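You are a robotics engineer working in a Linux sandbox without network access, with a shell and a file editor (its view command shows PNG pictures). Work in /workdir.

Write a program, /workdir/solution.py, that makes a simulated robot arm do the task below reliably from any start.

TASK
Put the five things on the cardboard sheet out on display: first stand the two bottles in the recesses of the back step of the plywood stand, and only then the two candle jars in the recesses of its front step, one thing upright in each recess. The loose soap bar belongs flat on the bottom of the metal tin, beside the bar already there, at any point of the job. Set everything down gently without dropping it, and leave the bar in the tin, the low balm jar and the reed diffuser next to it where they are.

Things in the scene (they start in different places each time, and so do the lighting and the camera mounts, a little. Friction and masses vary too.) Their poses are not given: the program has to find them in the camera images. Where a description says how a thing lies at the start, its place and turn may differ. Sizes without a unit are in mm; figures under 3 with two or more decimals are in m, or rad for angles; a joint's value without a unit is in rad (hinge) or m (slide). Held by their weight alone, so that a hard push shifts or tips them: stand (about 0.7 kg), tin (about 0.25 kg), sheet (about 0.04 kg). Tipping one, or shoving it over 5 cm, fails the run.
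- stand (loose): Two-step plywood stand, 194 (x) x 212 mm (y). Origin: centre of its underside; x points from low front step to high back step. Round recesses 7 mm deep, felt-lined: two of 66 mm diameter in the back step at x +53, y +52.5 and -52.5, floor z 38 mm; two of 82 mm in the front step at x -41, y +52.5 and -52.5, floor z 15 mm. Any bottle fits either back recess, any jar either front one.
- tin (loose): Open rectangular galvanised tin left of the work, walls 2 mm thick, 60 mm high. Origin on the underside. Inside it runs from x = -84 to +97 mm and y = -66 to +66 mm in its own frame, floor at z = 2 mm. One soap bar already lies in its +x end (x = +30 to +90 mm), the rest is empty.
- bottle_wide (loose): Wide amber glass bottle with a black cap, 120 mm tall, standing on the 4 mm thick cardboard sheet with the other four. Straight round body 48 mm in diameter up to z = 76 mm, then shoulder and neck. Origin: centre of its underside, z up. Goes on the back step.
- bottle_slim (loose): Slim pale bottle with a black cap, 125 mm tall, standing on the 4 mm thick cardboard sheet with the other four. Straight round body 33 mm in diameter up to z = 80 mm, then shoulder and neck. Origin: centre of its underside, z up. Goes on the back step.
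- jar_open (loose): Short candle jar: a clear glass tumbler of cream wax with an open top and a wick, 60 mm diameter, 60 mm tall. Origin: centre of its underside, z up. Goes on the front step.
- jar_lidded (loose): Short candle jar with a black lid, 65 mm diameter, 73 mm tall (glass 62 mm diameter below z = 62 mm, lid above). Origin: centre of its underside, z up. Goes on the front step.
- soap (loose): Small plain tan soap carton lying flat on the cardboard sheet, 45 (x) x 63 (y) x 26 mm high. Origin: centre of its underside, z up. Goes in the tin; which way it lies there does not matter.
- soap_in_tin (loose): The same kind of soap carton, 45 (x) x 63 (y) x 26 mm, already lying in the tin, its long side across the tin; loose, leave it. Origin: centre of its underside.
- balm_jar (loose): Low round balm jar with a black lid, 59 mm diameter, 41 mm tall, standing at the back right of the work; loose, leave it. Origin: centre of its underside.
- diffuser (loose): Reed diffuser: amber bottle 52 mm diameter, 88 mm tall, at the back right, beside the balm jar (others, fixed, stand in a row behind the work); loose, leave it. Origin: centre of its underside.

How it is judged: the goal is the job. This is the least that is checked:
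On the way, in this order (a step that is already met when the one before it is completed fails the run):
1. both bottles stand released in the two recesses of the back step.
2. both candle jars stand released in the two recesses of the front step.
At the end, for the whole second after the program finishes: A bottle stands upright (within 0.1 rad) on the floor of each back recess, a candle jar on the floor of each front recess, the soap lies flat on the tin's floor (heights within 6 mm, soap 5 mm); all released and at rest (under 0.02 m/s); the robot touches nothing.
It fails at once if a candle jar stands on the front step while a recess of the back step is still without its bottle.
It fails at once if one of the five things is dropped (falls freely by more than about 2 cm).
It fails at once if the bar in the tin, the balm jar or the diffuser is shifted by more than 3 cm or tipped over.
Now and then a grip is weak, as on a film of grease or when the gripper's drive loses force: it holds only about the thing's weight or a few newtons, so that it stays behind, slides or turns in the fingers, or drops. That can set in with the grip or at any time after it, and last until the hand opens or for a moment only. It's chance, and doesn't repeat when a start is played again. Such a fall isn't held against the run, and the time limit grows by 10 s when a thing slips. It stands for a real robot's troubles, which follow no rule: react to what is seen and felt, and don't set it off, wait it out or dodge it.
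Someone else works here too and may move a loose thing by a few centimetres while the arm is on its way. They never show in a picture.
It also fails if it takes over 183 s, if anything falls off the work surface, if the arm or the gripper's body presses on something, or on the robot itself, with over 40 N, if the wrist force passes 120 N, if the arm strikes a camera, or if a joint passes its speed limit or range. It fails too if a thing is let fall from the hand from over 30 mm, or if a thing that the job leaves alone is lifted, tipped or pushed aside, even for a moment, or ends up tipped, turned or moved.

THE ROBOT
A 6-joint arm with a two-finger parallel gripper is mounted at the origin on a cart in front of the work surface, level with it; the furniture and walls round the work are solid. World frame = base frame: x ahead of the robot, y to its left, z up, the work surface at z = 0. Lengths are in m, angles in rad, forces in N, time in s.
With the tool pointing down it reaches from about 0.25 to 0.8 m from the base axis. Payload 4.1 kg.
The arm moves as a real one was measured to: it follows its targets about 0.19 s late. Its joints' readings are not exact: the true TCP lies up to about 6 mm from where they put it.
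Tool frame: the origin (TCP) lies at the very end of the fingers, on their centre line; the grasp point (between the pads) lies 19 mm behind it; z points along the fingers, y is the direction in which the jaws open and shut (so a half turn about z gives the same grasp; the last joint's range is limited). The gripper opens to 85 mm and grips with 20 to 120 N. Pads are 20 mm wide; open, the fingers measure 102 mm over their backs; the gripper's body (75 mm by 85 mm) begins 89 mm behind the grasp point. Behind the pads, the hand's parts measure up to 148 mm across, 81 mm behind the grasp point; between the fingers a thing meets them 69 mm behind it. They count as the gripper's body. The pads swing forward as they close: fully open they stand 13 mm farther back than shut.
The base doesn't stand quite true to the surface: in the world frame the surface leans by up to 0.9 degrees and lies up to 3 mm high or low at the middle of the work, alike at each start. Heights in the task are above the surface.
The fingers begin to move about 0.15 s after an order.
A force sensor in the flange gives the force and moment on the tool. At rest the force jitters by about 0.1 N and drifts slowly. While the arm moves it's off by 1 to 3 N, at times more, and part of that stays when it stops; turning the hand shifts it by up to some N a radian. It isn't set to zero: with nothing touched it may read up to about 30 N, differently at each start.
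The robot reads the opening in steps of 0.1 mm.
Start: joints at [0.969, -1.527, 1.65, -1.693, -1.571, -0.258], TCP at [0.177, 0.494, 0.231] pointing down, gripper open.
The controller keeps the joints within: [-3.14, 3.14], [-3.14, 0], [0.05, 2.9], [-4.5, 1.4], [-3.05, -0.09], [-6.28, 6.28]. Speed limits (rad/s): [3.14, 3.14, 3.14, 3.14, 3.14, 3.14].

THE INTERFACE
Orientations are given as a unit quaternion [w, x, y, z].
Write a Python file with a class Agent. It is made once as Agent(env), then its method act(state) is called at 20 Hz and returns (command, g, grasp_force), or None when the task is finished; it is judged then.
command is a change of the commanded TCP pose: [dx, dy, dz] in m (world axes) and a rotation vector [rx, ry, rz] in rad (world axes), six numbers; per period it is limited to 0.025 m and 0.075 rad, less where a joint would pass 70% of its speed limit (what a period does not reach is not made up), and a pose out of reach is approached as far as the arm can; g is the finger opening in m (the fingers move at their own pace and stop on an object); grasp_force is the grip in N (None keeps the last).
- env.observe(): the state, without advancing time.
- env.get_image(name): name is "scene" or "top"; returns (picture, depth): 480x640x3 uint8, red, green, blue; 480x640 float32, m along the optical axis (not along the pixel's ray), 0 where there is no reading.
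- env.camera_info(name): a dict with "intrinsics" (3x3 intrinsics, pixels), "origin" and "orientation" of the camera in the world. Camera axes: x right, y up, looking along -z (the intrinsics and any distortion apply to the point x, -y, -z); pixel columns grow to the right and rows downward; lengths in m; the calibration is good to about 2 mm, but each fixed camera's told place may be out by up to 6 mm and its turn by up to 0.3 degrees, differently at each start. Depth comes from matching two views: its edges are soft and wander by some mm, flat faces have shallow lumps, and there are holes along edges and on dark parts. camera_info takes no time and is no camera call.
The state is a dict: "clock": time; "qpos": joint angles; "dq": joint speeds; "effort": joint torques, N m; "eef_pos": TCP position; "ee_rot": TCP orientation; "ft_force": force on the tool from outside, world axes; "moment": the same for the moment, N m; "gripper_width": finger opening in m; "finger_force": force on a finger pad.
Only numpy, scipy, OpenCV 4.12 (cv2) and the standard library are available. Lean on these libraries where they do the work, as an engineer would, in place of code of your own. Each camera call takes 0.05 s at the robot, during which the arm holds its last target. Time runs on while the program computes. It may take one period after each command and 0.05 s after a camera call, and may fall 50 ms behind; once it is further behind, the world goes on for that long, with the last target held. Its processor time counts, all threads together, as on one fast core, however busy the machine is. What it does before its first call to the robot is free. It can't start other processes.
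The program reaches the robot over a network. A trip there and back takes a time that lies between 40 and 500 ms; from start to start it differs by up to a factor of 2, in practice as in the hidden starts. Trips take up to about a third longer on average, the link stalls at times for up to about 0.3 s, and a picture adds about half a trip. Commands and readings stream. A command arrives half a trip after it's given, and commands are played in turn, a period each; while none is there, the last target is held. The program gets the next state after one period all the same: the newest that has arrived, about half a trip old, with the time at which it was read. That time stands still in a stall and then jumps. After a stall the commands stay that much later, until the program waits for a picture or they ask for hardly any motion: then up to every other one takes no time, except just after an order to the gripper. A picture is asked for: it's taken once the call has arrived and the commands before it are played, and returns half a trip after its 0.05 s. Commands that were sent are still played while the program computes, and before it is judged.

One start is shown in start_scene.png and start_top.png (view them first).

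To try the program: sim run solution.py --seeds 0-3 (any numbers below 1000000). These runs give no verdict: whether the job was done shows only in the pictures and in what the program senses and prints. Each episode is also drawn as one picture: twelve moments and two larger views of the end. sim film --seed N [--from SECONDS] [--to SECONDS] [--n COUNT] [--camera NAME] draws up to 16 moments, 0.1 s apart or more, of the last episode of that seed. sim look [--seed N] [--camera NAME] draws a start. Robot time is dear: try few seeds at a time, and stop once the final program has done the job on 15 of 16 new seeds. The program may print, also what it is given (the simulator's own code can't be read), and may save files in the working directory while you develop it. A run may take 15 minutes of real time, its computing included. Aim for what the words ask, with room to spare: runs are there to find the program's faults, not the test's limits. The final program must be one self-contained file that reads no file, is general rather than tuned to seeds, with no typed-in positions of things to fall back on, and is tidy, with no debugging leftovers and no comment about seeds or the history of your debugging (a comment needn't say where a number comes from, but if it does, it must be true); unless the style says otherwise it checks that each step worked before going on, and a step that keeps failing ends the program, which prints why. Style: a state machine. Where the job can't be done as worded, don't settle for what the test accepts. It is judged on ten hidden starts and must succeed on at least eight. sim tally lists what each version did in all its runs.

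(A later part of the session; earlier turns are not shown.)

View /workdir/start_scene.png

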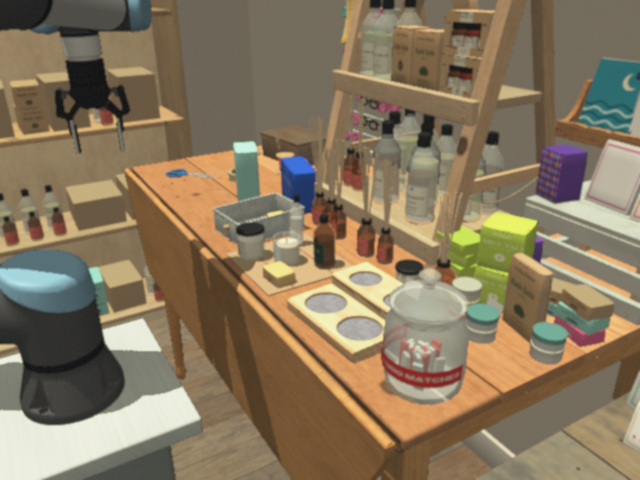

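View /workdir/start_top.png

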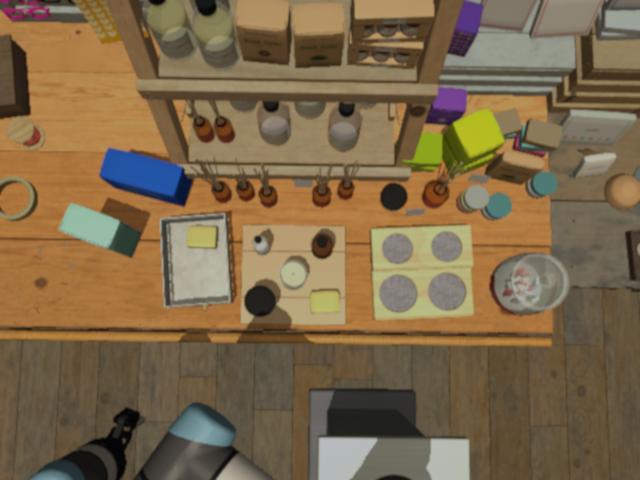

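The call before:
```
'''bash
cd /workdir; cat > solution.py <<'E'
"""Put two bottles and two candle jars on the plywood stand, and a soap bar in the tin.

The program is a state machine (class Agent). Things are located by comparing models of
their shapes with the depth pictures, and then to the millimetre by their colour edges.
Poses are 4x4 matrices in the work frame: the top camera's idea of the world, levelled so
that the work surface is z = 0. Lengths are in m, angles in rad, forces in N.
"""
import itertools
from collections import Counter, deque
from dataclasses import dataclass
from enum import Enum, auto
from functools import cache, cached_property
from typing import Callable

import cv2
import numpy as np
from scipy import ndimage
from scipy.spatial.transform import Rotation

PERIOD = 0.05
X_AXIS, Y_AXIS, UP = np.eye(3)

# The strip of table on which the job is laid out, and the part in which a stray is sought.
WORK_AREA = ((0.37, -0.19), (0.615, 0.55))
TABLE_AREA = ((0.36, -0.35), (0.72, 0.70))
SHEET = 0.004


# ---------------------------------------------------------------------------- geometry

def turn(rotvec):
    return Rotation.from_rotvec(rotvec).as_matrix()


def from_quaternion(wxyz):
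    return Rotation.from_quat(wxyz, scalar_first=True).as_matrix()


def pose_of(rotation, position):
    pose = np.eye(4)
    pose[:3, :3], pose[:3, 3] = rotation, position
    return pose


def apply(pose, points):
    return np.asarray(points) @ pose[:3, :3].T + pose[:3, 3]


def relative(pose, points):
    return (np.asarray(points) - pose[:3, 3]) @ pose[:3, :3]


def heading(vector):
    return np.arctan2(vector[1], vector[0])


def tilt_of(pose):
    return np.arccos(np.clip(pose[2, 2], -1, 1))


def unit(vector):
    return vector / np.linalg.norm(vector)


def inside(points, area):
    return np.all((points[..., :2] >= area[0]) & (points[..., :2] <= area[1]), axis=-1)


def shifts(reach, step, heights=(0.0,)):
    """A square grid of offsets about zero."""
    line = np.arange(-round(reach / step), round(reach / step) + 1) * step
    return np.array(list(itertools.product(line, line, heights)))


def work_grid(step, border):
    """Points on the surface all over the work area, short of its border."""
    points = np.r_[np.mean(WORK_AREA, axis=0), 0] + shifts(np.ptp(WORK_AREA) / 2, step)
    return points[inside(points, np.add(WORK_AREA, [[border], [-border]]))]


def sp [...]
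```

View /workdir/b.png

```text
None [0.97, 0.53, 0.95, 0.86, 0.85, 0.86, 0.88]
None [0.65, 0.53, 0.98, 0.79, 0.76, 0.8, 0.78]
None [0.82, 0.57, 0.97, 0.89, 0.86, 0.82, 0.86]
None [0.53, 0.52, 0.96, 0.83, 0.75, 0.87, 0.86]
None [0.93, 0.55, 0.96, 0.91, 0.92, 0.86, 0.8]
None [0.58, 0.59, 0.95, 0.72, 0.85, 0.82, 0.52]
None [0.83, 0.61, 0.95, 0.84, 0.69, 0.88, 0.85]
None [0.54, 0.58, 0.97, 0.82, 0.88, 0.85, 0.68]
None [0.96, 0.57, 0.97, 0.79, 0.68, 0.87, 0.83]
None [0.77, 0.49, 0.91, 0.93, 0.75, 0.79, 0.85]
390858 APP soap        False 1 1 0 1 1 1 1 1 sl 0.03/0.026 li 0.02/0.000 op 0.05/0.067
390858 APP soap        False 0 0 0 0 0 0 0 0 sl 0.03/0.016 li 0.05/0.003 op 0.10/0.067
390858 CAR soap        tin False 0.25 0.38 0.36 2.9 | 1 1.94 3.0 | 1 2.23 2.0 | 1 3.80 3.0 | sag 0
390858 APP slim bottle False 1 1 1 1 1 1 1 1 wi 0.15/0.088 sl 0.10/0.016 li 0.02/0.000 op 0.11/0.055 so 0.10/0.015
390858 CAR slim bottle stand False 0.33 0.14 0.14 0.8 | 1 2.95 0.5 | 1 2.14 0.7 | 1 1.42 0.7 | sag 0
390858 APP wide bottle False 1 1 1 1 1 1 1 1 sl 0.03/0.001 li 0.05/0.007 op 0.13/0.064 so 0.12/0.027
390858 CAR wide bottle stand False 0.38 0.38 0.38 1.1 | 1 2.50 1.1 | 1 4.01 0.8 | 1 2.64 1.1 | sag 2
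390858 APP open jar    False 1 1 1 1 1 1 1 1 wi 0.03/0.001 sl 0.03/0.011 li 0.08/0.018 so 0.10/0.018
390858 CAR open jar    stand False 0.35 0.35 0.34 1.5 | 1 2.25 1.7 | 1 3.09 0.9 | 1 5.47 1.7 | sag 0
390858 APP lidded jar  False 1 1 1 1 1 1 1 1 wi 0.03/0.006 sl 0.05/0.020 li 0.07/0.024 op 0.05/0.002 so 0.10/0.013
390858 APP lidded jar  False 1 1 1 1 1 1 1 1 wi 0.02/0.004 sl 0.02/0.003 li 0.07/0.068 op 0.05/0.003 so 0.10/0.008
390858 CAR lidded jar  stand False 0.37 0.44 0.44 0.5 | 1 2.15 0.8 | 1 2.82 0.8 | 1 3.14 0.5 | sag 0
377085 APP soap        False 1 1 1 1 1 1 1 1 wi 0.02/0.009 sl 0.03/0.010 li 0.07/0.014 op 0.02/0.002
377085 APP soap        False 1 1 1 1 0 1 1 1 wi 0.02/0.005 sl 0.03/-0.002 li 0.08/0.012 op 0.02/0.000
377085 CAR soap        tin False 0.16 0.34 0.33 2.0 | 1 1.44 2.3 | 1 1.79 1.9 | 1 2.35 1.6 | sag 0
377085 APP wide bottle False 1 1 1 1 1 1 1 1 li 0.10/0.013 op 0.02/0.002 so 0.10/0.018
377085 CAR wide bottle stand False 0.34 0.60 0.60 0.6 | 1 2.52 0.4 | 1 3.85 0.4 | 1 3.75 0.4 | sag 1
377085 APP slim bottle False 1 1 1 1 1 1 1 1 wi 0.03/0.006 sl 0.09/0.031 li 0.10/0.014 op 0.02/0.002
377085 CAR slim bottle stand False 0.22 0.26 0.26 1.7 | 1 2.19 0.7 | 1 2.93 0.7 | 1 2.61 0.7 | sag 0
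377085 APP open jar    False 1 1 1 1 1 1 1 1 wi 0.06/0.013 sl 0.06/0.047 li 0.08/0.023 so 0.10/0.005
377085 CAR open jar    stand False 0.25 0.52 0.52 1.0 | 1 1.99 1.0 | 1 3.24 1.0 | 1 3.82 1.0 | sag 0
377085 APP lidded jar  False 1 1 1 1 1 1 1 1 wi 0.03/0.006 sl 0.02/0.008 li 0.12/0.014 op 0.09/0.052
377085 CAR lidded jar  stand False 0.17 0.33 0.31 2.4 | 1 1.42 1.2 | 1 2.54 1.2 | 1 3.86 1.2 | sag 2
392298 APP soap        False 1 1 0 1 1 1 1 1 wi 0.06/0.019 sl 0.03/0.016 op 0.10/0.008
392298 APP soap        False 0 0 0 0 0 0 0 0 wi 0.03/0.006 sl 0.05/0.027 op 0.10/0.014
392298 CAR soap        tin False 0.21 0.36 0.35 2.6 | 1 2.17 1.0 | 1 1.62 0.9 | 1 3.47 0.9 | sag 4
392298 APP slim bottle False 1 0 1 1 1 1 1 1 wi 0.06/0.006 so 0.10/0.017
392298 CAR slim bottle stand False 0.35 0.13 0.13 1.0 | 1 3.62 0.2 | 1 1.78 0.2 | 1 2.40 0.2 | sag 1
392298 APP wide bottle False 1 1 1 1 1 1 1 1 wi 0.08/0.010 sl 0.03/0.009 li 0.06/0.007 op 0.07/0.005 so 0.09/0.007
392298 CAR wide bottle stand False 0.38 0.38 0.37 2.3 | 1 3.05 0.9 | 1 3.39 0.9 | 1 4.05 0.9 | sag 0
392298 APP lidded jar  False 1 1 1 1 1 1 1 1 wi 0.06/0.011 sl 0.06/0.040 so 0.09/0.010
392298 CAR lidded jar  stand False 0.35 0.35 0.34 1.3 | 1 2.52 0.9 | 1 2.89 0.9 | 1 7.18 0.9 | sag 0
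392298 APP open jar    False 0 0 0 0 0 0 0 0 wi 0.03/0.006 sl 0.08/0.034 li 0.06/0.016 so 0.10/0.009
392298 CAR open jar    stand False 0.39 0.46 0.45 0.7 | 1 2.10 0.7 | 1 2.75 0.7 | 1 4.13 0.7 | sag 0
392765 APP soap        False 0 0 0 0 0 0 0 0 wi 0.02/0.008 sl 0.08/0.003 li 0.06/0.013
392765 APP soap        False 0 0 0 0 0 0 0 0 wi 0.00/0.000 sl 0.07/0.007 li 0.11/0.020
392765 CAR soap        tin False 0.17 0.37 0.36 2.2 | 1 1.65 8.9 | 1 1.21 8.9 | 1 3.26 1.6 | sag 0
392765 APP slim bottle False 1 1 1 1 1 1 1 1 wi 0.02/0.001 sl 0.06/0.005 li 0.10/0.032 op 0.07/-0.005 so 0.02/-0.000
392765 CAR slim bottle stand False 0.36 0.59 0.60 1.5 | 1 2.49 1.1 | 1 3.92 0.4 | 1 2.95 1.0 | sag 2
392765 APP wide bottle False 1 1 1 1 1 1 1 1 wi 0.07/0.013 sl 0.08/0.072 li 0.07/0.020 op 0.08/0.009 so 0.12/-0.007
392765 CAR wide bottle stand False 0.22 0.21 0.20 1.0 | 1 2.07 0.8 | 1 3.22 0.8 | 1 1.65 0.8 | sag 0
392765 APP open jar    False 1 1 1 1 1 1 1 1 wi 0.03/0.013 sl 0.03/0.001 li 0.04/0.002 so 0.05/0.004
392765 CAR open jar    stand False 0.28 0.58 0.58 0.8 | 1 2.14 0.9 | 1 3.32 0.5 | 1 3.13 0.9 | sag 0
392765 APP lidded jar  False 1 1 1 1 1 1 1 1 wi 0.02/0.005 sl 0.05/0.011 li 0.02/0.000 op 0.09/0.048
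392765 CAR lidded jar  stand False 0.20 0.40 0.40 0.6 | 1 1.63 0.3 | 1 2.67 0.4 | 1 4.11 0.7 | sag 1
```

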